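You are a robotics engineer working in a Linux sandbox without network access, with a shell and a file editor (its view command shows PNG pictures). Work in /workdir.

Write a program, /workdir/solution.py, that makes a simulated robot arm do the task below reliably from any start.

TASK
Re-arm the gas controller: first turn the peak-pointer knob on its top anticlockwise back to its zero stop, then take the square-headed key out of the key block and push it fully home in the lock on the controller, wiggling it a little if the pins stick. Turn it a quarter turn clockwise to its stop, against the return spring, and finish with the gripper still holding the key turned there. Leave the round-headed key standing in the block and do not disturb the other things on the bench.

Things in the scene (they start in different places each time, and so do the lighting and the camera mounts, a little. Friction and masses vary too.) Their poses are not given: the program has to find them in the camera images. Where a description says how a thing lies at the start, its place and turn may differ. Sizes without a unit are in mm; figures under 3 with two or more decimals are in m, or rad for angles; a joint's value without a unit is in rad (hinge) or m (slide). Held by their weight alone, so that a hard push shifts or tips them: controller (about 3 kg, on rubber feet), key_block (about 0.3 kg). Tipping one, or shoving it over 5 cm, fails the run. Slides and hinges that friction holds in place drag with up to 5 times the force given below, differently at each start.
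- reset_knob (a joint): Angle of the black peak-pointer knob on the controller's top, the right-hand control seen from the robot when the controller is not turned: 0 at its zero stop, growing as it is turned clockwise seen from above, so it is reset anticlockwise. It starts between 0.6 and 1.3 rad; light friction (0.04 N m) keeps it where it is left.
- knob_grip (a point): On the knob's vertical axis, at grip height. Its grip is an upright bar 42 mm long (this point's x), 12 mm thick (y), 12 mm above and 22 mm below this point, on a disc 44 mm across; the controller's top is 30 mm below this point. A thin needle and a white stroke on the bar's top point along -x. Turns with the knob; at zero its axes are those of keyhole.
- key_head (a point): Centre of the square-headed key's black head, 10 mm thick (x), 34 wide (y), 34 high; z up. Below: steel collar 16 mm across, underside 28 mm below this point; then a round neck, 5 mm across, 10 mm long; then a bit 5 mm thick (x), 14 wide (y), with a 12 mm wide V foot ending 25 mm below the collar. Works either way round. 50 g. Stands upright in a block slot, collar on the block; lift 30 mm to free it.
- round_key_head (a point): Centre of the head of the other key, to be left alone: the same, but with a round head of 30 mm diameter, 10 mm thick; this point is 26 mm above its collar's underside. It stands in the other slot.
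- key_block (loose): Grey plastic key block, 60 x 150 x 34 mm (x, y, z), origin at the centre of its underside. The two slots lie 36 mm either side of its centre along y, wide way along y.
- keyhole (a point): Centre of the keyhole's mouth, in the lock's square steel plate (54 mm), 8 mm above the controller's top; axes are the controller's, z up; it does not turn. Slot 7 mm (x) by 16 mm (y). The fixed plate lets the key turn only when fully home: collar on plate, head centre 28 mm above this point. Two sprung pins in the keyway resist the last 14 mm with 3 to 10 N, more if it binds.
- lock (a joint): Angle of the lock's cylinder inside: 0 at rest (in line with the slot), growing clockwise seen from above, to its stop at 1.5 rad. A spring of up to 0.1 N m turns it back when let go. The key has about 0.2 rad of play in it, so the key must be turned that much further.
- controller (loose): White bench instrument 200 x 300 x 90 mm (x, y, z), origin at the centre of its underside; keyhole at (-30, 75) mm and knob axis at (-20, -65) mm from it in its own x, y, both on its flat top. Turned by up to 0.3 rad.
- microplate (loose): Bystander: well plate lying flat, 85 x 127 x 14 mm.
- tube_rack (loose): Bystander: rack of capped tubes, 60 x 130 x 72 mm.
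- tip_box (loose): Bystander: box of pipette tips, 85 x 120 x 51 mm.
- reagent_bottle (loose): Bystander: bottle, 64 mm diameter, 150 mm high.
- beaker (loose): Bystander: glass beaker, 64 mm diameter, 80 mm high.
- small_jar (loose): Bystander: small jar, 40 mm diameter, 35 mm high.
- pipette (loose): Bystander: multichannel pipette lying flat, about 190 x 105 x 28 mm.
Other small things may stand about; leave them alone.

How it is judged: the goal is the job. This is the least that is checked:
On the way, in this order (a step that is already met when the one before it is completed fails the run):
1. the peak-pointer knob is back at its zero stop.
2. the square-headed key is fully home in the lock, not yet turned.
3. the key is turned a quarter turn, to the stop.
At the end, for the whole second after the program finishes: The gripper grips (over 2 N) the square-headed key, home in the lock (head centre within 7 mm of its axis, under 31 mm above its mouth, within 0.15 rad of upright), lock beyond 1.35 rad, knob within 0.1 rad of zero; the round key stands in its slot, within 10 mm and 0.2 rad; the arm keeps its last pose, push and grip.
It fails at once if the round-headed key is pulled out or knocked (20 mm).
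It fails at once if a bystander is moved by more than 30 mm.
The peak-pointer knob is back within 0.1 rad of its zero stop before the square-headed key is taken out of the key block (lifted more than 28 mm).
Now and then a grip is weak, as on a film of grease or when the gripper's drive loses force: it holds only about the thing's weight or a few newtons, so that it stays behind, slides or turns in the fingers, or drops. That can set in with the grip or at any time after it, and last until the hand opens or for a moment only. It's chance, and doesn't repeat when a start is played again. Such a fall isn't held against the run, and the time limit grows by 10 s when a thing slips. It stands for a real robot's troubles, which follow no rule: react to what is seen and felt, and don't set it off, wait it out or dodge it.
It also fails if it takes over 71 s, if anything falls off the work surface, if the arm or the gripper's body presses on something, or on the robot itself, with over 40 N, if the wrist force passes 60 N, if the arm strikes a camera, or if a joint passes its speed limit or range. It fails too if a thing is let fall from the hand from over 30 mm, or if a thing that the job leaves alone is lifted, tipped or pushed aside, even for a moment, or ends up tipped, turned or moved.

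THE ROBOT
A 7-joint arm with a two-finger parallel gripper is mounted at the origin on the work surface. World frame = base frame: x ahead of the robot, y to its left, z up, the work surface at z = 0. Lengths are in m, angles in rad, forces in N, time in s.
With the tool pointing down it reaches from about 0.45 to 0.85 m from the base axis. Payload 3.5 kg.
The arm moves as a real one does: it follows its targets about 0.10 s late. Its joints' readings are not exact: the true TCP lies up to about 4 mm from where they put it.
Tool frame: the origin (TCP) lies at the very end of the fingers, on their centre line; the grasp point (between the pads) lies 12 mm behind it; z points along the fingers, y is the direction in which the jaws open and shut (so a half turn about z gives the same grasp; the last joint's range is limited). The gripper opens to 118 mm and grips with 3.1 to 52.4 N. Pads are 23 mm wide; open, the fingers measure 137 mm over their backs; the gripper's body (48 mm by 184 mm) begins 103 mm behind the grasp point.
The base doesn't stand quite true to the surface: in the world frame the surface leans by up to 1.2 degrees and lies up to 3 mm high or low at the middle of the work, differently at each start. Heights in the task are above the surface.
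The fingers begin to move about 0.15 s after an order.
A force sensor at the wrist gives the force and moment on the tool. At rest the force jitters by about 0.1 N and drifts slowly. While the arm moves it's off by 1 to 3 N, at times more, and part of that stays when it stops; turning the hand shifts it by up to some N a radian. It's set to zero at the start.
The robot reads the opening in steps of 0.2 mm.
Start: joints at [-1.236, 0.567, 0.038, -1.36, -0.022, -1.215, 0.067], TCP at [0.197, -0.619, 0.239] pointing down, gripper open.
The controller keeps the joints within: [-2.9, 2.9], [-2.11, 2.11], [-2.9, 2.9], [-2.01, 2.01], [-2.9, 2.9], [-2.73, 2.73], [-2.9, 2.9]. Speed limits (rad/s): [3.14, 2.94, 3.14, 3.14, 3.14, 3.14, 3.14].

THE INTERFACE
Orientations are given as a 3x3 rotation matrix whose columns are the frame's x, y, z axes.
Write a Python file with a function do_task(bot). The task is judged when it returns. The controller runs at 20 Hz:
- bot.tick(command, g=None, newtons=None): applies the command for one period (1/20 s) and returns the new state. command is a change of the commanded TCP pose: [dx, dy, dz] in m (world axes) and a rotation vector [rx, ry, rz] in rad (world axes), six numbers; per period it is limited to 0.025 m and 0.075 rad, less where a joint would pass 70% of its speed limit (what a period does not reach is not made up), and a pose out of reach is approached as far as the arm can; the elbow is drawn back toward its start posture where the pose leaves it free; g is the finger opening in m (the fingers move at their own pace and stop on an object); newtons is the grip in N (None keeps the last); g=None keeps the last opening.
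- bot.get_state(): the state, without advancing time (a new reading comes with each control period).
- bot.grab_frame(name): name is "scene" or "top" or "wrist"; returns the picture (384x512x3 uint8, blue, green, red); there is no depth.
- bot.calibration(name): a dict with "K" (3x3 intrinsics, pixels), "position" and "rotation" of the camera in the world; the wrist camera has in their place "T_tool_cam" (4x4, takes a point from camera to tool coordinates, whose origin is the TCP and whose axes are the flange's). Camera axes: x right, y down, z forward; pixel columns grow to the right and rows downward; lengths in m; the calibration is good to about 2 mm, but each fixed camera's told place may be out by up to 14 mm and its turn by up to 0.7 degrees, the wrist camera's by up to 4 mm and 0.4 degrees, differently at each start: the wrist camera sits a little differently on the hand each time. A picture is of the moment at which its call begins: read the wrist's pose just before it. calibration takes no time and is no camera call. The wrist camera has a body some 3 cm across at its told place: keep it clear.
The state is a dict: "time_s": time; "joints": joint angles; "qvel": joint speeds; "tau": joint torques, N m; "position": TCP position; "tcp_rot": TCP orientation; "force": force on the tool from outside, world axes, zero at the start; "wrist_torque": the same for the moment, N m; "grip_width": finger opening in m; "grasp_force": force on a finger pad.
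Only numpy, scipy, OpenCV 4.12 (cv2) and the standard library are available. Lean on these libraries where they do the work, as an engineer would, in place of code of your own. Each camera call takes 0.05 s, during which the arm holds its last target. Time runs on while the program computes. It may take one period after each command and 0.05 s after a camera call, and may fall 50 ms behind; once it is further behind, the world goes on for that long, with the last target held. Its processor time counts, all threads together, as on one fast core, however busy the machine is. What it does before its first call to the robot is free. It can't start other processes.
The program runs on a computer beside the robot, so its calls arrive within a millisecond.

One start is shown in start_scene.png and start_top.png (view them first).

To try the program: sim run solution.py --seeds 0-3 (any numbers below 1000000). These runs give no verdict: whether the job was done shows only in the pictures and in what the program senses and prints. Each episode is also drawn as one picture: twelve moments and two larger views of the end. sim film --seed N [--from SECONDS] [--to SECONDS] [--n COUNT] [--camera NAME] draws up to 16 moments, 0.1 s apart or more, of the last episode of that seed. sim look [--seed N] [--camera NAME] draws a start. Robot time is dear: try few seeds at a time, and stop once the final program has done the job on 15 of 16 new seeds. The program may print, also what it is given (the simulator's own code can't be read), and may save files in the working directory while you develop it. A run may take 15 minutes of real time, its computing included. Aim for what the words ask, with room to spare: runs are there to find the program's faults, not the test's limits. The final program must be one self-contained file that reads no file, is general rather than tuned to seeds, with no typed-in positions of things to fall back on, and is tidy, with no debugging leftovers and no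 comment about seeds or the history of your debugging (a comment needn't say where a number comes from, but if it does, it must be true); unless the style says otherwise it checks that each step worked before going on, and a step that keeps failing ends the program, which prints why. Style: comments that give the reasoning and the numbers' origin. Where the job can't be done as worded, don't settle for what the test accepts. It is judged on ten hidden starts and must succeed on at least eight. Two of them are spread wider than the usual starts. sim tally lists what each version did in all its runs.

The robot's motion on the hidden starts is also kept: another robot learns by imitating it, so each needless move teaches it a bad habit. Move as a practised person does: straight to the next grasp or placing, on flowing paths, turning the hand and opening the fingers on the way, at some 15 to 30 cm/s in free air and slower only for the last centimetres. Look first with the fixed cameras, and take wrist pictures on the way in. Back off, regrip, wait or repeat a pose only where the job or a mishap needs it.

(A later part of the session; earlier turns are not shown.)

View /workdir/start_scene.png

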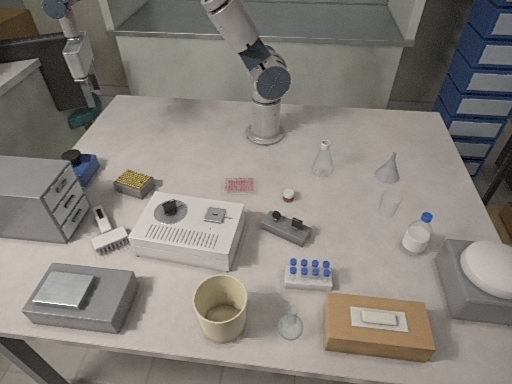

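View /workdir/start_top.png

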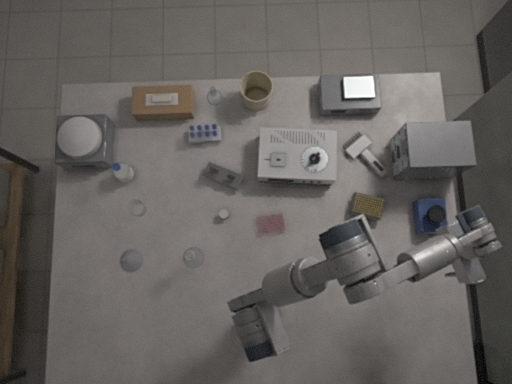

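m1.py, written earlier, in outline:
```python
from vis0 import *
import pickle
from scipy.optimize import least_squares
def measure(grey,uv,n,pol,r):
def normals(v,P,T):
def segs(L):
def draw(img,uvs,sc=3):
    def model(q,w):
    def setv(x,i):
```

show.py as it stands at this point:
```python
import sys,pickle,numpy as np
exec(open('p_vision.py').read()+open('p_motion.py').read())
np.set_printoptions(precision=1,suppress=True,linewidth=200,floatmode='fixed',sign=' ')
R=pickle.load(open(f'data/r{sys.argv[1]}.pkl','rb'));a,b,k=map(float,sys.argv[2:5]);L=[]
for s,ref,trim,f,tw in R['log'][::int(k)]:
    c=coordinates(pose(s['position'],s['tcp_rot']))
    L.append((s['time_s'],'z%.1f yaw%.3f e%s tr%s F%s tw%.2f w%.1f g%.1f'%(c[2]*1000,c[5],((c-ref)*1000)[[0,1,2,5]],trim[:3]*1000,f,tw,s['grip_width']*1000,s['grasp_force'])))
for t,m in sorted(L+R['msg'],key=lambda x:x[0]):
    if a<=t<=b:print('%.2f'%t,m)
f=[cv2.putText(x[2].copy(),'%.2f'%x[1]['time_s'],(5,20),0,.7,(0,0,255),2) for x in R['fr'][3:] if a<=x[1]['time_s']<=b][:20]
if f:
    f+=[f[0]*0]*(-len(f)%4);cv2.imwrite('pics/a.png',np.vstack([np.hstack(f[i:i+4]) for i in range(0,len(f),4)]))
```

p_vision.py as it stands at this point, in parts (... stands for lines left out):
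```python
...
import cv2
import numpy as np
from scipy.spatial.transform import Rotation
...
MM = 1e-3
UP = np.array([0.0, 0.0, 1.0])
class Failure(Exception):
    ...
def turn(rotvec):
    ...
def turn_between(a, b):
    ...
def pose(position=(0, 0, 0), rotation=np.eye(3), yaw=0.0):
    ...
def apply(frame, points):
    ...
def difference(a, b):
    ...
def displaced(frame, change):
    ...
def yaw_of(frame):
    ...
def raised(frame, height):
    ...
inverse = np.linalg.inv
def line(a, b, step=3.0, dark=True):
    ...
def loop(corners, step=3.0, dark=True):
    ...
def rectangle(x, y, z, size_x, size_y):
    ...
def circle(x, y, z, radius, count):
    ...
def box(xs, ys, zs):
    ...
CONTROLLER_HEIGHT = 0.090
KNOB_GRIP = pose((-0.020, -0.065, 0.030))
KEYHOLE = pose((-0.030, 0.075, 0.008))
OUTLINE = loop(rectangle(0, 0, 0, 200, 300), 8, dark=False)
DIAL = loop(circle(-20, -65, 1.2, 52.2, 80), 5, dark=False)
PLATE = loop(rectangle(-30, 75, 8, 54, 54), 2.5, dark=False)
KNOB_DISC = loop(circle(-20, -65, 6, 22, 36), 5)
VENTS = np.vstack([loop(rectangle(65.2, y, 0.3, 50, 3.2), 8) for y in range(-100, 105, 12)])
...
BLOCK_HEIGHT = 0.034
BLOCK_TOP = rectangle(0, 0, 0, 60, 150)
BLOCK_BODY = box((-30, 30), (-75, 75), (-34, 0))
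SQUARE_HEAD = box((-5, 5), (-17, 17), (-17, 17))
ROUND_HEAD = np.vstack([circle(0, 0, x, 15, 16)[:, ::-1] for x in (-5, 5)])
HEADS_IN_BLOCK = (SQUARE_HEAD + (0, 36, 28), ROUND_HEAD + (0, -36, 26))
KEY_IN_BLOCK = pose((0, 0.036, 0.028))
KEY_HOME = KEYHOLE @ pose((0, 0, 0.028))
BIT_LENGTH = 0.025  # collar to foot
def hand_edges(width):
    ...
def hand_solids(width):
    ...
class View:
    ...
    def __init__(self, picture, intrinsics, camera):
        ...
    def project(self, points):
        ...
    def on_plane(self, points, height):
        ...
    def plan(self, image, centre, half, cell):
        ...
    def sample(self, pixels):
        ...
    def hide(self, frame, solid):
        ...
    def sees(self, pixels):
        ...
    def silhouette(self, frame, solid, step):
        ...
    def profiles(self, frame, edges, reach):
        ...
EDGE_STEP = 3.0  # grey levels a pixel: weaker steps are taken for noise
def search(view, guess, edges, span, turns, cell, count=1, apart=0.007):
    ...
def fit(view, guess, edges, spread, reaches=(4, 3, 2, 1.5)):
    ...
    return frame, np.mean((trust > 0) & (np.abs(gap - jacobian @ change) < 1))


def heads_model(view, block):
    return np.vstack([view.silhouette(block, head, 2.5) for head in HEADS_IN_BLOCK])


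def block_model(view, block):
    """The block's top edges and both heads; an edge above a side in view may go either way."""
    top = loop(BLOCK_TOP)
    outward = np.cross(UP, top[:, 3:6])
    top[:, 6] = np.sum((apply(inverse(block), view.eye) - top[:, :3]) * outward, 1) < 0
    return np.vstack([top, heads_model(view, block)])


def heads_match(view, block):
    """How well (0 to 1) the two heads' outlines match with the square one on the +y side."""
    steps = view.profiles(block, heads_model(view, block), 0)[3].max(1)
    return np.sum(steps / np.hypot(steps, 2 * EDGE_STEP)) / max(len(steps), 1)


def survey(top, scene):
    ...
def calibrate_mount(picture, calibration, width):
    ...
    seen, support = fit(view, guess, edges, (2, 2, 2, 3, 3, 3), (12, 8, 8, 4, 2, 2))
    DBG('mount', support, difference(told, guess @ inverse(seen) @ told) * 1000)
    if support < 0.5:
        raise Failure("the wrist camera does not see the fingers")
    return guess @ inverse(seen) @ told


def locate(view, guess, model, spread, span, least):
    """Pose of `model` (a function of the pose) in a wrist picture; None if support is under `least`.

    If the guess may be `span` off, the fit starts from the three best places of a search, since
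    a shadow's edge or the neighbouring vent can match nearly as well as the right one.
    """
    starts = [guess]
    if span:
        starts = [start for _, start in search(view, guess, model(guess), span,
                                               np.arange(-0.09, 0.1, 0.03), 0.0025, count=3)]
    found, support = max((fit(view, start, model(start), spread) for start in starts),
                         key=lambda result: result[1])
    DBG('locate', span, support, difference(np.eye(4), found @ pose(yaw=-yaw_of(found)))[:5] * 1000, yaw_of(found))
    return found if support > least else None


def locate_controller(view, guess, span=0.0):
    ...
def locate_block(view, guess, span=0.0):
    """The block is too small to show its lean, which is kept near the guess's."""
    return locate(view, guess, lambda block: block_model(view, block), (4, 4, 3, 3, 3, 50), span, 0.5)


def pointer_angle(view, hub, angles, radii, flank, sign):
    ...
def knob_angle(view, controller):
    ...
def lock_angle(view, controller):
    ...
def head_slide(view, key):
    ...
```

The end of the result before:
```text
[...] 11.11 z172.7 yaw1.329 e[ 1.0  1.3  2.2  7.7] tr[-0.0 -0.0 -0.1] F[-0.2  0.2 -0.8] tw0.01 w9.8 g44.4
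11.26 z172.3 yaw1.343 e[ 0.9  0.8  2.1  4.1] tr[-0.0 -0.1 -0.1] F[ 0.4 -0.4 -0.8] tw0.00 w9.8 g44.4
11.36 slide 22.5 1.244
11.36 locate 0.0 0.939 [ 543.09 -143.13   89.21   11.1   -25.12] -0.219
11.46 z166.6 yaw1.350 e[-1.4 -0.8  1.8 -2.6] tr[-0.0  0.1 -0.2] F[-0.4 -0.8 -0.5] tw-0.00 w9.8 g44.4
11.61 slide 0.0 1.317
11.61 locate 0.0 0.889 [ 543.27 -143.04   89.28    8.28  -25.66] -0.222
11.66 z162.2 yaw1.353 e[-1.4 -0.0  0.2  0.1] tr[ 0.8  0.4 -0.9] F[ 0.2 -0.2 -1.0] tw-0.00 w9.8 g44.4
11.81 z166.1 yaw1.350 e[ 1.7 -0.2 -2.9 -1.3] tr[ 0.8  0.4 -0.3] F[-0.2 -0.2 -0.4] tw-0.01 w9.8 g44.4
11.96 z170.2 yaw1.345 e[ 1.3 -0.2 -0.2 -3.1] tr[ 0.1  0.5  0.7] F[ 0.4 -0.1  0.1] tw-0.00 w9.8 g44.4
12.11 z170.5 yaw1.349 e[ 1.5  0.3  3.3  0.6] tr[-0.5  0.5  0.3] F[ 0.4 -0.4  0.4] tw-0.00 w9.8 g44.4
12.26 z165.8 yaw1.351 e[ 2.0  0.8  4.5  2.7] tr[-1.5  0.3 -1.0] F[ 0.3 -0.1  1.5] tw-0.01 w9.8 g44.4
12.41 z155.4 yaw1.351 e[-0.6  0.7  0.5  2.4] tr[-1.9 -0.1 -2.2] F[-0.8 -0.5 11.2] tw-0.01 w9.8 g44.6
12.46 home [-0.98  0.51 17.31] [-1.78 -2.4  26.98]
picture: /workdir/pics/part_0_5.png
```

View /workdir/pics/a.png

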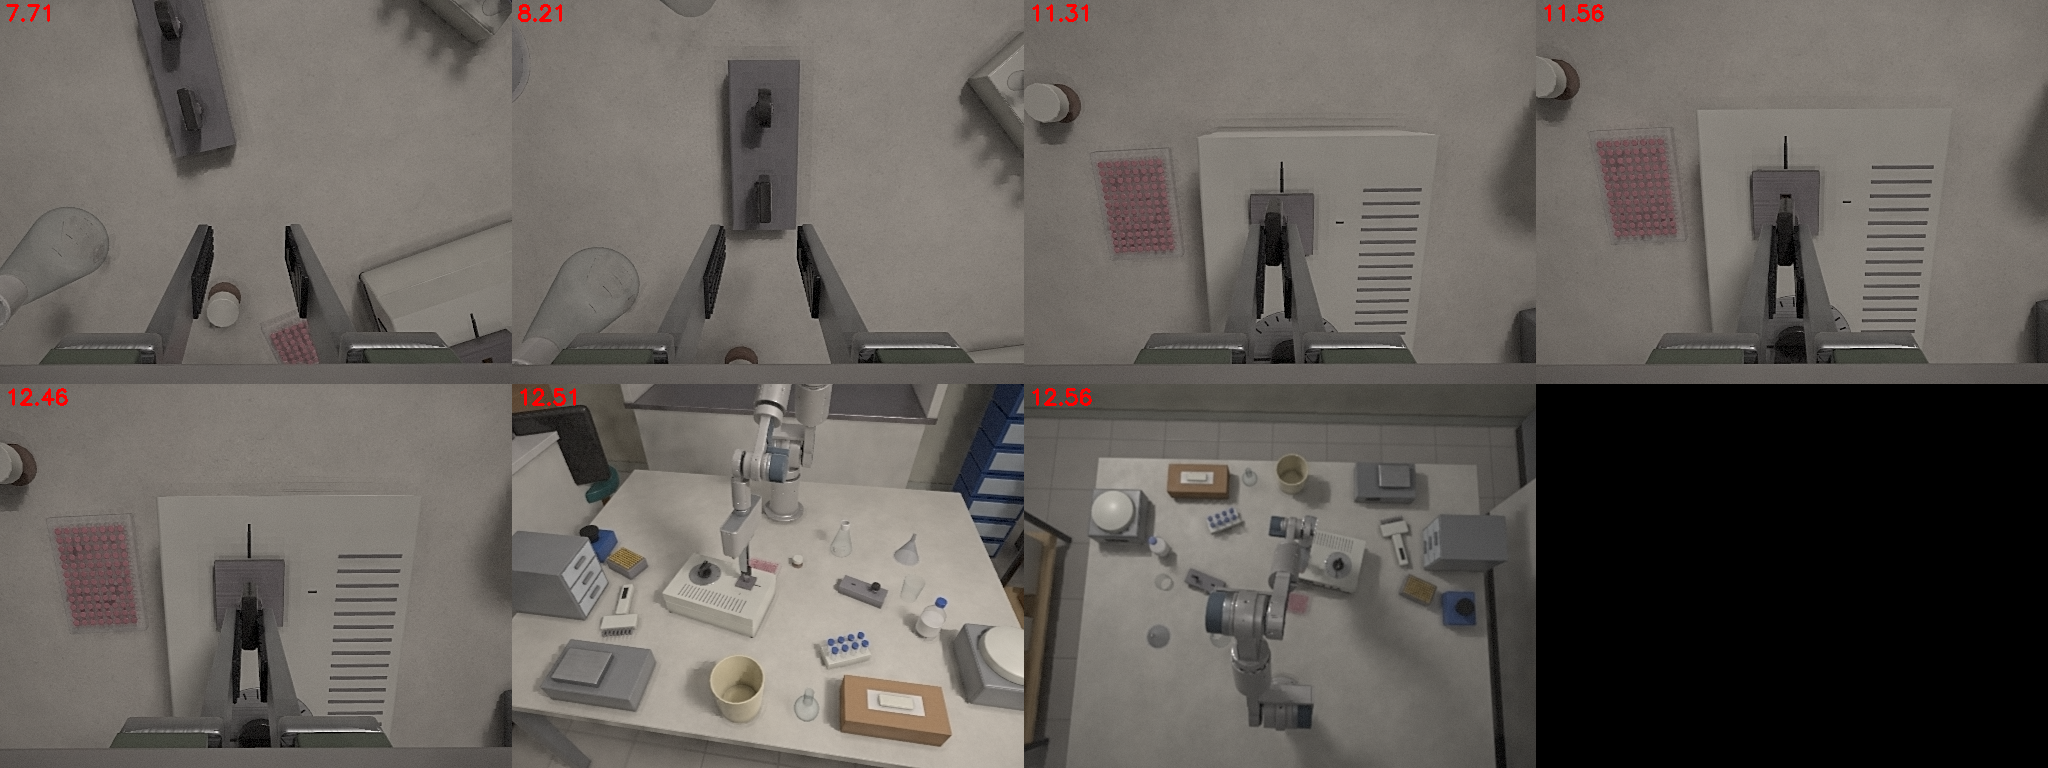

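```bash
cd /workdir; python3 show.py 1 10.9 13.4 1;python3 show.py 6 12.2 13.1 1; python3 show.py 2 3.4 5.6 2;python3 show.py 2 12 15 2; cat > t5.py <<'E'
import sys,pickle,numpy as np,glob,time
DBG=lambda *a:0
exec(open('p_vision.py').read()+open('p_motion.py').read())
np.set_printoptions(precision=1,suppress=True,linewidth=200)
from m1 import draw
ims=[]
for s in map(int,sys.argv[1:]):
    R=pickle.load(open(f'data/r{s}.pkl','rb'));K=R['cal']['wrist']['K']
    C,B,_=survey(*[View(R['fr'][i][2],R['cal'][n]['K'],pose(R['cal'][n]['position'],R['cal'][n]['rotation'])) for i,n in enumerate(('top','scene'))])
    rng=np.random.default_rng(0)
    for n,st,img in R['fr'][3:][::-1]:
        if n!='wrist' or st['grip_width']<.03 or np.linalg.norm(st['position'][:2]-B[:2,3])>.17: continue
        T=pose(st['position'],st['tcp_rot']);v=View(img,K,T@R['mount'])
        for b in hand_solids(st['grip_width']):v.hide(T,b)
        sup=[];DBG=lambda *a:sup.append(a[2]);t=time.time()
        b=locate_block(v,B,.035);t=time.time()-t;B=B if b is None else b;E=[]
        for k in range(12):
            g=pose(np.r_[B[:2,3]+rng.uniform(-.02,.02,2),.036+rng.uniform(-.01,.01)],turn(np.r_[rng.normal(0,.008,2),0]),yaw_of(B)+rng.uniform(-.07,.07));b=locate_block(v,g,.035)
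            E.append(np.nan if b is None else np.linalg.norm(difference(b@KEY_IN_BLOCK,B@KEY_IN_BLOCK)[:3])*1000)
        print(s,(B@KEY_IN_BLOCK)[:3,3]*1000,'%.2f %.2f t%.3f'%(sup[0],min(sup),t),np.array(E))
        ims.append(draw(img,[v.project(apply(B,block_model(v,B)[:,:3]))],2)[:620,250:650])
ims=ims[:15];ims+=[ims[0]*0]*(-len(ims)%5);cv2.imwrite('pics/a.png',np.vstack([np.hstack(ims[i:i+5]) for i in range(0,len(ims),5)]))
E
python3 - <<'E'
s=open('p_vision.py').read()
a=s.index("def block_model(");b=s.index("def heads_match(")
s=s[:a]+'''def block_model(view, block):
    """The outlines of the block and both heads, and the top's edges above the sides in view."""
    top = loop(BLOCK_TOP, 4, dark=False)
    outward = np.cross(UP, top[:, 3:6])
    inner = top[np.sum((apply(inverse(block), view.eye) - top[:, :3]) * outward, 1) > 0]
    return np.vstack([view.silhouette(block, BLOCK_BODY, 4), inner, heads_model(view, block)])


'''+s[b:]
s=s.replace("view.silhouette(block, head, 2.5)","view.silhouette(block, head, 2)")
s=s.replace("def locate(view, guess, model, spread, span, least):","def locate(view, guess, model, spread, span, least, heights=(0,)):")
s=s.replace('''as well as the right one.
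''','''as well as the right one.  Each
    start is tried at each of `heights` (mm) above the guess, along the line of sight.
''')
s=s.replace('''    found, support = max((fit(view, start, model(start), spread) for start in starts),
                         key=lambda result: result[1])
''','''    fits = []
    for start in starts:
        edges = model(start)
        for height in heights:
            place = view.on_plane(start[:3, 3], start[2, 3] + height * MM)
            fits.append(fit(view, pose(place, start[:3, :3]), edges, spread))
    found, support = max(fits, key=lambda result: result[1])
''')
s=s.replace('''    """The block is too small to show its lean, which is kept near the guess's."""
    return locate(view, guess, lambda block: block_model(view, block), (4, 4, 3, 3, 3, 50), span, 0.5)''','''    """The block is too small to show its lean.  A bench leaning 1.2 degrees puts it up to 10 mm
    higher or lower than the controller, so several heights are tried."""
    return locate(view, guess, lambda block: block_model(view, block), (4, 4, 3, 2, 2, 50), span, 0.5,
                  heights=(-8, 0, 8) if span else (-4, 0, 4))''')
open('p_vision.py','w').write(s)
E
OPENBLAS_NUM_THREADS=1 python3 t5.py 0 1 2 3 4 6
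```

View /workdir/pics/a.png

```text
10.93 z165.1 yaw1.740 e[-1.3  3.6  2.1  0.5] tr[ 0.2 -1.0 -0.6] F[-0.5 -0.3  0.2] tw-0.01 w10.0 g20.8
10.98 z162.6 yaw1.740 e[ 0.4  2.5  2.2  0.4] tr[ 0.4 -1.4 -0.9] F[-0.3 -0.5  0.2] tw-0.00 w10.0 g20.8
11.03 slide 1.5 1.498
11.03 locate 0.0 0.868 [625.9   -8.29  90.49   4.51  12.95] 0.156
11.08 z157.8 yaw1.736 e[ 3.5 -1.2  2.2 -3.5] tr[ 0.0 -1.5 -1.2] F[-0.7 -0.6  0.5] tw-0.01 w10.0 g20.8
11.13 z155.5 yaw1.735 e[ 3.2 -2.3  1.9 -4.7] tr[-0.4 -1.3 -1.5] F[-0.2 -0.3 -0.5] tw0.00 w10.0 g20.8
11.18 z153.3 yaw1.734 e[ 2.3 -2.8  1.2 -3.9] tr[-0.9 -1.0 -1.8] F[-0.3 -0.0  0.2] tw-0.01 w10.0 g20.8
11.23 z151.7 yaw1.733 e[ 1.3 -3.1  0.5 -1.9] tr[-1.2 -0.6 -2.0] F[-0.3  0.1  0.1] tw-0.01 w10.0 g20.8
11.28 z150.8 yaw1.731 e[ 0.6 -3.1 -0.1  0.9] tr[-1.4 -0.1 -2.0] F[-0.1  0.2  0.1] tw-0.02 w10.0 g20.8
11.33 z150.3 yaw1.731 e[ 0.2 -2.8 -0.4  3.9] tr[-1.5  0.3 -2.0] F[-0.2  0.6  0.2] tw-0.01 w10.0 g20.8
11.38 z149.9 yaw1.731 e[-0.1 -1.9 -0.5  4.2] tr[-1.5  0.7 -2.0] F[ 0.1  0.0  0.5] tw-0.01 w10.0 g20.8
11.43 z149.1 yaw1.730 e[-0.4 -0.9 -0.6  3.2] tr[-1.5  1.0 -1.9] F[-0.5 -0.2 -0.1] tw-0.01 w10.0 g20.8
11.48 z147.9 yaw1.728 e[-0.6 -0.1 -0.7  2.0] tr[-1.4  1.2 -1.8] F[-0.1  0.1  0.1] tw-0.01 w10.0 g20.8
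11.53 z146.4 yaw1.727 e[-0.7  0.3 -0.8  0.6] tr[-1.4  1.2 -1.7] F[-0.1 -0.5  0.3] tw-0.01 w10.0 g20.8
11.58 z144.6 yaw1.725 e[-0.8  0.6 -0.9 -1.0] tr[-1.2  1.1 -1.6] F[-0.4  0.2  0.3] tw-0.01 w10.0 g20.8
11.63 z142.5 yaw1.726 e[-0.9  0.6 -1.0 -0.9] tr[-1.1  1.0 -1.4] F[-0.7 -0.1  0.2] tw-0.00 w10.0 g20.8
11.68 z140.3 yaw1.726 e[-0.9  0.6 -1.0 -0.9] tr[-1.0  1.0 -1.3] F[-0.6 -0.5 -0.1] tw-0.01 w10.0 g20.8
11.73 z138.2 yaw1.726 e[-0.7  0.5 -1.0 -0.7] tr[-0.9  0.9 -1.1] F[ 1.1 -0.2  2.4] tw-0.01 w10.0 g20.8
11.78 z136.3 yaw1.726 e[-0.5  0.4 -0.8 -0.5] tr[-0.7  0.8 -1.0] F[ 0.3  0.1  2.1] tw-0.01 w10.0 g20.8
11.83 z134.6 yaw1.726 e[-0.3  0.2 -0.4 -0.4] tr[-0.7  0.7 -0.9] F[ 0.6 -1.8  0.3] tw0.00 w9.8 g45.0
11.88 z132.4 yaw1.726 e[-0.2 -0.3 -0.4 -0.3] tr[-0.7  0.7 -0.9] F[ 0.4 -1.3  0.8] tw0.00 w9.8 g45.0
11.93 z130.2 yaw1.726 e[-0.3 -0.4 -0.5 -0.6] tr[-0.7  0.7 -0.9] F[ 1.3 -1.9  1.0] tw0.01 w9.8 g45.0
11.98 z128.0 yaw1.726 e[-0.3 -0.4 -0.5 -0.5] tr[-0.7  0.7 -0.9] F[ 1.5 -2.6  0.7] tw0.00 w9.8 g45.0
12.03 z125.9 yaw1.726 e[-0.3 -0.3 -0.5 -0.4] tr[-0.7  0.7 -0.9] F[ 1.8 -2.4  0.9] tw0.01 w9.8 g45.0
12.08 z124.1 yaw1.726 e[-0.3 -0.4 -0.4 -0.3] tr[-0.7  0.7 -0.9] F[ 1.4 -2.3  3.6] tw0.02 w9.8 g45.0
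12.13 z122.4 yaw1.726 e[-0.3 -0.3 -0.3 -0.2] tr[-0.7  0.7 -0.9] F[ 1.2 -2.6  2.1] tw0.02 w9.8 g45.0
12.18 z121.0 yaw1.726 e[-0.4 -0.3 -0.2 -0.2] tr[-0.7  0.7 -0.9] F[ 1.2 -2.8  3.3] tw0.02 w9.8 g45.0
12.23 z120.0 yaw1.726 e[-0.3 -0.3 -0.1 -0.2] tr[-0.7  0.7 -0.9] F[ 0.5 -2.5  6.8] tw0.02 w9.8 g45.0
12.28 z119.2 yaw1.726 e[-0.3 -0.3  0.1 -0.2] tr[-0.7  0.7 -0.9] F[ 0.6 -3.0  6.1] tw0.00 w9.8 g45.0
12.33 z118.6 yaw1.726 e[-0.3 -0.3  0.2 -0.2] tr[-0.7  0.6 -0.9] F[ 1.0 -3.4  5.0] tw0.01 w9.8 g45.0
12.38 z118.0 yaw1.726 e[-0.4 -0.3  0.1 -0.2] tr[-0.7  0.6 -0.9] F[ 0.9 -3.4  4.2] tw0.02 w9.8 g45.0
12.43 z117.3 yaw1.726 e[-0.4 -0.3  0.0 -0.2] tr[-0.7  0.6 -0.9] F[ 1.1 -3.8  3.7] tw0.02 w9.8 g45.0
12.48 z116.6 yaw1.726 e[-0.4 -0.3 -0.1 -0.2] tr[-0.7  0.5 -0.9] F[ 1.0 -3.5  2.8] tw0.01 w9.8 g45.0
12.53 z115.9 yaw1.726 e[-0.4 -0.2 -0.2 -0.1] tr[-0.7  0.5 -0.9] F[ 1.4 -3.8  2.4] tw0.01 w9.8 g45.0
12.58 z115.2 yaw1.726 e[-0.4 -0.2 -0.2 -0.1] tr[-0.7  0.5 -0.9] F[ 1.8 -3.6  2.1] tw0.03 w9.8 g45.0
12.63 z114.6 yaw1.726 e[-0.4 -0.2 -0.3 -0.1] tr[-0.7  0.4 -0.9] F[ 1.7 -3.9  2.6] tw0.02 w9.8 g45.0
12.68 z113.9 yaw1.726 e[-0.5 -0.2 -0.3 -0.0] tr[-0.7  0.4 -0.9] F[ 1.7 -4.0  2.6] tw0.01 w9.8 g45.0
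12.73 z113.6 yaw1.727 e[-0.4 -0.3  0.1  0.1] tr[-0.7  0.4 -0.9] F[ 0.7 -2.9 19.4] tw0.01 w9.8 g45.0
12.73 home [-0.44 -0.26 -2.31] [ 0.67 -2.91 19.41]
12.78 z113.6 yaw1.727 e[-0.4 -0.3  1.3  0.3] tr[-0.7  0.3 -0.8] F[ 0.0 -2.7 21.4] tw0.01 w9.8 g45.0
12.83 z113.6 yaw1.726 e[-0.4 -0.3  1.3  0.0] tr[-0.7  0.3 -0.6] F[ 0.5 -2.8 21.2] tw0.01 w9.8 g45.0
12.88 z113.6 yaw1.725 e[-0.5 -0.2  1.3 -0.6] tr[-0.7  0.3 -0.5] F[ 1.5 -2.8 21.0] tw0.01 w9.8 g45.0
12.93 z113.6 yaw1.720 e[-0.5 -0.3  1.3 -1.1] tr[-0.7  0.3 -0.3] F[ 3.2 -2.6 22.4] tw0.05 w9.8 g45.0
12.98 z113.5 yaw1.707 e[-0.6 -0.3  1.2 -3.6] tr[-0.6  0.3 -0.2] F[ 5.2 -2.9 25.5] tw0.07 w9.8 g45.0
13.03 z113.5 yaw1.684 e[-0.7 -0.3  1.2 -5.9] tr[-0.6  0.3  0.1] F[ 5.5 -2.5 21.3] tw0.07 w9.8 g45.0
13.08 z113.6 yaw1.651 e[-0.7 -0.3  1.3 -7.9] tr[-0.5  0.3  0.2] F[ 5.7 -1.7 18.9] tw0.07 w9.8 g45.0
13.13 z113.5 yaw1.607 e[-0.6 -0.3  1.2 -9.0] tr[-0.4  0.3  0.3] F[ 5.2 -1.6 20.4] tw0.07 w9.8 g45.0
13.18 z113.5 yaw1.556 e[-0.4 -0.2  1.2 -9.2] tr[-0.4  0.3  0.4] F[ 3.9 -1.6 20.7] tw0.08 w9.8 g45.0
13.23 z113.5 yaw1.499 e[-0.2 -0.2  1.2 -8.3] tr[-0.3  0.3  0.6] F[ 4.1 -2.1 20.6] tw0.07 w9.8 g45.0
13.28 z113.5 yaw1.438 e[-0.0 -0.2  1.2 -6.9] tr[-0.3  0.3  0.7] F[ 2.8 -1.3 20.3] tw0.07 w9.8 g45.0
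13.33 z113.5 yaw1.377 e[ 0.1 -0.2  1.1 -6.1] tr[-0.3  0.3  0.8] F[ 3.2 -1.7 19.2] tw0.08 w9.8 g45.0
13.38 z113.4 yaw1.314 e[ 0.1 -0.2  1.1 -5.8] tr[-0.3  0.3  0.9] F[ 2.6 -1.4 17.3] tw0.09 w9.8 g45.0
12.22 z124.5 yaw1.495 e[-0.4  0.2 -0.2  0.3] tr[-0.2  0.5 -0.7] F[-0.8  0.5  1.4] tw0.00 w9.8 g45.0
12.28 z123.0 yaw1.495 e[-0.4  0.2 -0.2  0.3] tr[-0.2  0.5 -0.7] F[-0.6  0.0  1.8] tw-0.01 w9.8 g45.0
12.32 z122.0 yaw1.495 e[-0.2  0.2 -0.0  0.4] tr[-0.2  0.5 -0.7] F[ 0.1  0.3  6.1] tw-0.00 w9.8 g45.0
12.38 z121.3 yaw1.495 e[ 0.2  0.1  0.2  0.5] tr[-0.2  0.5 -0.7] F[-0.2  0.4  5.5] tw-0.00 w9.8 g45.0
12.43 z120.8 yaw1.495 e[ 0.3  0.1  0.4  0.4] tr[-0.2  0.5 -0.7] F[-0.4  0.3  4.7] tw-0.00 w9.8 g45.0
12.47 z120.2 yaw1.495 e[ 0.4  0.1  0.4  0.4] tr[-0.2  0.5 -0.7] F[-0.2  0.4  3.7] tw0.01 w9.8 g45.0
12.53 z119.7 yaw1.495 e[ 0.4  0.1  0.3  0.4] tr[-0.2  0.5 -0.7] F[ 0.1  0.4  3.2] tw-0.00 w9.8 g45.0
12.57 z118.9 yaw1.495 e[ 0.4  0.2  0.2  0.4] tr[-0.2  0.5 -0.7] F[ 0.7  0.1  2.5] tw-0.01 w9.8 g45.0
12.62 z118.1 yaw1.495 e[ 0.3  0.3 -0.0  0.5] tr[-0.2  0.5 -0.7] F[ 1.7 -0.2  1.2] tw-0.01 w9.8 g45.0
12.68 z117.3 yaw1.495 e[ 0.3  0.3 -0.1  0.5] tr[-0.2  0.5 -0.7] F[ 1.3  0.2  1.3] tw-0.01 w9.8 g45.0
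12.72 z116.7 yaw1.495 e[ 0.2  0.3 -0.2  0.5] tr[-0.2  0.5 -0.7] F[ 1.1  0.1  1.0] tw-0.01 w9.8 g45.0
12.78 z116.0 yaw1.495 e[ 0.2  0.4 -0.2  0.6] tr[-0.2  0.5 -0.7] F[ 1.8 -0.0  1.0] tw-0.01 w9.8 g45.0
12.82 z115.6 yaw1.495 e[ 0.2  0.3  0.0  0.6] tr[-0.2  0.5 -0.7] F[  1.1   1.4  12.2] tw0.00 w9.8 g45.0
12.88 z115.5 yaw1.495 e[ 0.2  0.3  0.6  0.7] tr[-0.2  0.5 -0.7] F[  0.6   2.0  19.0] tw-0.01 w9.8 g45.0
12.88 home [ 0.22  0.33 -2.44] [ 0.56  2.02 19.05]
12.93 z115.5 yaw1.495 e[ 0.2  0.3  1.8  0.8] tr[-0.2  0.5 -0.6] F[-0.1  2.2 21.9] tw-0.00 w9.8 g45.0
12.97 z115.4 yaw1.495 e[ 0.2  0.3  1.8  0.5] tr[-0.2  0.5 -0.4] F[  0.4   2.2  23.8] tw-0.00 w9.8 g45.0
13.03 z115.4 yaw1.494 e[ 0.2  0.3  1.8 -0.0] tr[-0.2  0.5 -0.2] F[  1.3   1.9  22.8] tw-0.01 w9.8 g45.0
13.07 z115.4 yaw1.489 e[ 0.1  0.3  1.8 -0.7] tr[-0.2  0.5 -0.1] F[  3.1   1.4  23.2] tw0.03 w9.8 g45.0
3.45 z114.0 yaw-0.662 e[-2.4 -3.7 -1.8 -5.1] tr[-2.7 -2.3 -2.6] F[ 0.5 -1.2  1.1] tw-0.02 w44.1 g0.0
3.55 z106.7 yaw-0.660 e[-3.1 -4.2 -2.2 -3.6] tr[-1.9 -1.4 -2.0] F[ 1.2 -1.3  0.8] tw-0.02 w44.1 g0.0
3.65 z105.0 yaw-0.656 e[-2.6 -3.4 -1.6  1.2] tr[-1.0 -0.5 -1.3] F[ 1.0 -2.0  1.2] tw-0.02 w44.1 g0.0
3.75 z105.0 yaw-0.655 e[-2.7 -1.3 -1.5  1.5] tr[-0.2  0.3 -0.9] F[ 0.6 -1.3  1.6] tw-0.02 w44.1 g0.0
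3.85 z105.0 yaw-0.656 e[-3.0  0.3 -1.5  1.0] tr[ 0.6  0.5 -0.4] F[ 0.7 -1.3  1.8] tw-0.02 w29.6 g0.0
3.95 z105.8 yaw-0.656 e[-1.6  0.9 -0.7  0.7] tr[ 1.1  0.5 -0.2] F[-4.1 -0.1 -8.4] tw0.17 w11.8 g30.0
4.05 z105.7 yaw-0.656 e[-1.6  0.8 -0.8  0.4] tr[ 1.0  0.5 -0.3] F[-4.9  1.3 -4.2] tw0.19 w11.8 g30.0
4.15 z105.7 yaw-0.649 e[-1.6  0.8 -0.8  2.7] tr[ 0.9  0.5 -0.3] F[-5.7  2.0 -1.5] tw-0.18 w11.8 g30.0
4.25 z105.7 yaw-0.615 e[-1.7  0.7 -0.8  5.3] tr[ 0.7  0.5 -0.3] F[-5.8  1.4 -1.6] tw-0.18 w11.8 g30.0
4.35 z105.6 yaw-0.543 e[-1.7  0.5 -0.9  4.0] tr[ 0.5  0.5 -0.3] F[-12.5   2.5   8.8] tw-0.16 w11.8 g30.0
4.45 z105.5 yaw-0.434 e[-1.7  0.2 -1.0  3.3] tr[ 0.0  0.5  0.1] F[-15.9   3.0  18.6] tw-0.14 w11.8 g30.0
4.55 z105.7 yaw-0.314 e[-1.9 -0.0 -0.8 -0.4] tr[-0.5  0.5  0.5] F[-8.0 -1.4  1.4] tw-0.18 w11.8 g30.0
4.65 z105.7 yaw-0.206 e[-2.1 -0.3 -0.7 -5.8] tr[-0.7  0.5  0.5] F[-5.7 -3.6 -1.0] tw-0.18 w11.8 g30.1
4.75 z105.8 yaw-0.127 e[-2.1 -0.5 -0.7 -9.6] tr[-0.8  0.5  0.5] F[-5.1 -3.1 -1.7] tw-0.19 w11.8 g30.1
4.85 z105.8 yaw-0.079 e[ -2.1  -0.7  -0.7 -10.1] tr[-0.9  0.4  0.5] F[-5.0 -2.6 -2.0] tw-0.18 w11.8 g30.1
4.95 z105.8 yaw-0.047 e[-2.1 -0.7 -0.7 -6.8] tr[-1.1  0.4  0.5] F[-5.5 -4.3 -1.9] tw-0.18 w11.8 g30.1
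5.05 z105.8 yaw-0.018 e[-2.1 -0.8 -0.7 -5.9] tr[-1.2  0.3  0.5] F[-6.0 -5.0 -1.8] tw-0.44 w11.8 g30.2
5.15 z105.8 yaw0.004 e[ -2.1  -0.8  -0.7 -13.0] tr[-1.4  0.2  0.5] F[-5.8 -4.8 -1.3] tw-0.78 w12.0 g30.7
5.25 z105.8 yaw0.015 e[-1.0 -0.6 -0.7 -2.1] tr[-1.5  0.1  0.5] F[ 0.6  0.1 -0.1] tw-0.01 w17.1 g0.0
5.35 locate 0.0 0.946 [540.82 -96.57  91.5   20.44  -8.55] -0.029
5.35 knob 0.028 76.795
5.40 z106.1 yaw0.016 e[-1.4 -0.2 -0.4 -1.1] tr[-1.1  0.2  0.8] F[ 0.1  0.2 -0.2] tw-0.01 w41.4 g0.0
5.50 z107.3 yaw0.017 e[-1.5  0.1  0.6 -0.4] tr[-0.7  0.3  0.8] F[-0.2 -0.1 -0.5] tw-0.01 w43.7 g0.0
5.60 z112.3 yaw0.017 e[-1.6  0.4  0.5 -0.2] tr[-0.3  0.2  0.6] F[-0.0  0.9 -1.0] tw0.00 w43.9 g0.0
12.00 z126.4 yaw1.530 e[-1.2 -0.3 -0.4  0.3] tr[-0.3  0.5 -0.7] F[-2.8 -1.9  4.3] tw0.01 w9.8 g45.0
12.10 z122.8 yaw1.531 e[-1.0 -0.2 -0.3  0.6] tr[-0.3  0.5 -0.7] F[-0.6 -1.7  5.5] tw0.01 w9.8 g45.0
12.20 z120.6 yaw1.531 e[ 0.1 -0.2  0.1  0.9] tr[-0.3  0.5 -0.7] F[ 0.4 -2.7  4.5] tw-0.01 w9.8 g45.0
12.30 z118.9 yaw1.531 e[ 0.1 -0.1  0.0  1.0] tr[-0.3  0.5 -0.7] F[ 0.9 -2.9  2.1] tw-0.01 w9.8 g45.0
12.40 z117.7 yaw1.531 e[ 0.1 -0.1 -0.0  1.0] tr[-0.3  0.4 -0.7] F[ 1.1 -2.9  2.1] tw-0.01 w9.8 g45.0
12.50 z116.6 yaw1.531 e[ 0.0 -0.1  0.1  1.1] tr[-0.3  0.4 -0.7] F[ 1.4 -3.6  1.7] tw-0.00 w9.8 g45.0
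12.55 home [ 0.08 -0.11 -0.11] [-0.16 -2.04 18.42]
12.60 z116.2 yaw1.531 e[ 0.1 -0.1  1.5  1.3] tr[-0.3  0.4 -0.6] F[-1.5 -1.4 23.7] tw-0.00 w9.8 g45.0
12.70 z116.2 yaw1.530 e[ 0.1 -0.1  1.6  1.0] tr[-0.3  0.4 -0.2] F[-0.7 -2.0 20.8] tw0.01 w9.8 g45.0
12.80 z116.2 yaw1.511 e[-0.0 -0.1  1.6 -3.2] tr[-0.3  0.4 -0.0] F[ 2.2 -1.3 22.3] tw0.02 w9.8 g45.0
12.90 z116.1 yaw1.454 e[-0.4 -0.2  1.5 -7.5] tr[-0.3  0.4  0.4] F[ 3.7 -1.4 23.3] tw0.02 w9.8 g45.0
13.00 z116.1 yaw1.360 e[-0.4 -0.3  1.5 -8.7] tr[-0.2  0.4  0.8] F[ 0.4 -1.5 23.9] tw0.06 w9.8 g45.0
13.10 z116.1 yaw1.242 e[-0.3 -0.3  1.5 -6.4] tr[-0.2  0.4  1.2] F[ 1.7 -0.4 20.6] tw0.08 w9.8 g45.0
13.20 z116.1 yaw1.119 e[-0.3 -0.3  1.5 -5.1] tr[-0.2  0.4  1.4] F[ 2.5 -1.5 16.7] tw0.07 w9.8 g45.0
13.30 z116.1 yaw0.994 e[-0.2 -0.3  1.4 -5.0] tr[-0.2  0.4  1.5] F[ 2.2 -0.2 15.1] tw0.07 w9.8 g45.0
13.40 z116.0 yaw0.869 e[-0.2 -0.3  1.4 -5.0] tr[-0.2  0.4  1.5] F[ 3.5 -1.2 13.5] tw0.07 w9.8 g45.0
13.50 z116.0 yaw0.744 e[-0.1 -0.3  1.4 -5.1] tr[-0.1  0.4  1.5] F[ 3.7 -1.1 13.2] tw0.07 w9.8 g45.0
13.60 z115.9 yaw0.619 e[-0.0 -0.3  1.3 -5.2] tr[-0.1  0.4  1.5] F[ 2.9 -1.8 12.6] tw0.09 w9.8 g45.0
13.70 z115.9 yaw0.493 e[ 0.0 -0.4  1.3 -5.3] tr[-0.0  0.4  1.5] F[ 3.5 -1.6 12.2] tw0.08 w9.8 g45.0
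13.80 z115.9 yaw0.368 e[ 0.1 -0.4  1.2 -5.4] tr[ 0.1  0.4  1.5] F[ 3.4 -1.5 12.3] tw0.10 w9.8 g45.0
13.90 z115.8 yaw0.243 e[ 0.1 -0.5  1.2 -5.5] tr[ 0.1  0.4  1.5] F[ 4.1 -0.5 12.4] tw0.10 w9.8 g45.0
14.00 z115.8 yaw0.119 e[ 0.0 -0.6  1.1 -5.0] tr[ 0.2  0.4  1.5] F[ 3.1 -1.3 11.8] tw0.11 w9.8 g45.0
14.10 z115.7 yaw0.004 e[ 0.0 -0.6  1.1 -0.7] tr[ 0.3  0.4  1.5] F[ 4.6 -0.6 12.2] tw0.11 w9.8 g45.0
14.20 z115.7 yaw-0.084 e[ 0.1 -0.6  1.0  3.4] tr[ 0.4  0.4  1.5] F[ 3.3 -0.5 13.1] tw0.11 w9.8 g45.0
14.30 z115.6 yaw-0.140 e[ 0.1 -0.7  1.0  4.9] tr[ 0.4  0.4  1.5] F[  3.8   0.2  12.7] tw0.12 w9.8 g45.0
14.40 z115.7 yaw-0.174 e[ 0.1 -0.6  1.0  2.9] tr[ 0.5  0.4  1.5] F[ 3.7 -1.1 11.4] tw0.11 w9.8 g45.0
14.50 z115.7 yaw-0.203 e[ 0.1 -0.7  1.0  1.2] tr[ 0.5  0.4  1.5] F[ 3.4 -1.1 10.9] tw0.18 w9.8 g45.0
14.60 z115.7 yaw-0.233 e[ 0.0 -0.7  1.0  1.6] tr[ 0.6  0.4  1.5] F[ 2.9 -0.4 11.6] tw0.24 w9.8 g45.0
14.70 z115.6 yaw-0.262 e[-0.0 -0.7  1.0  2.1] tr[ 0.6  0.4  1.5] F[ 3.0 -0.7 11.9] tw0.31 w9.8 g45.0
14.80 z115.6 yaw-0.285 e[-0.1 -0.7  1.0  9.3] tr[ 0.7  0.4  1.5] F[ 2.5 -0.3 11.9] tw0.38 w9.8 g45.1
14.90 z115.6 yaw-0.293 e[-0.1 -0.7  1.0  1.5] tr[ 0.7  0.4  1.5] F[ 2.8 -0.3 12.3] tw0.40 w9.8 g45.1
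15.00 slide -0.5 1.299
15.00 locate 0.0 0.856 [540.05 -95.13  89.35  20.03  -9.34] -0.029
15.00 lock 1.516 111.648
15.00 end True -1.836 [ 1.8  -0.79 22.71] 0.406
0 [532.31 197.49  67.52] 0.84 0.74 t0.034 [0.56 0.85 0.42 0.95 0.55 0.55 1.11 0.52 0.82 0.63 0.49 1.47]
0 [532.31 197.49  67.52] 0.47 0.44 t0.036 [  nan   nan  1.5    nan  9.97   nan  1.96 34.12  1.97   nan 33.76   nan]
1 [518.52 233.85  63.98] 0.70 0.70 t0.027 [0.18 0.37 0.23 0.5  0.28 0.23 0.6  0.22 0.36 0.29 0.22 0.61]
1 [518.38 234.36  63.59] 0.61 0.42 t0.035 [ 0.34   nan 10.47  7.84 10.97   nan  9.59   nan  0.32   nan   nan 11.56]
2 [504.48 273.52  65.33] 0.70 0.64 t0.035 [0.06 0.77 0.47 0.71 0.53 0.27 1.29 0.12 0.48 0.14 0.22 1.45]
2 [505.6  275.09  65.1 ] 0.57 0.38 t0.027 [ 2.59   nan   nan   nan   nan   nan 14.14 19.41  2.05   nan   nan  6.37]
3 [429.28 283.98  77.22] 0.60 0.47 t0.028 [28.83  4.24   nan   nan  4.32   nan  5.43  7.6   4.28 14.46   nan  9.24]
3 [430.12 278.24  79.95] 0.59 0.47 t0.038 [12.82   nan 18.37  6.22 15.97 16.08  6.04 14.27 15.22   nan  3.96  4.6 ]
4 [611.37 225.15  65.77] 0.78 0.69 t0.026 [0.28 0.59 0.32 0.74 0.44 0.29 0.68 0.35 0.64 0.45 0.24 0.72]
4 [611.8  225.43  66.33] 0.57 0.52 t0.026 [0.4  1.21 0.29 0.9  1.73 1.17 0.72 0.69 1.24 0.22 0.99 1.55]
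6 [672.   219.98  65.71] 0.72 0.70 t0.035 [13.86  0.66  0.29  1.36  0.35  0.31  1.76  0.81  0.6   1.14  9.72 10.83]
6 [672.17 220.06  64.46] 0.73 0.61 t0.036 [0.28 1.03 0.22 0.69 0.98 1.52 0.41 0.97 0.32 0.94 0.4  3.48]
```

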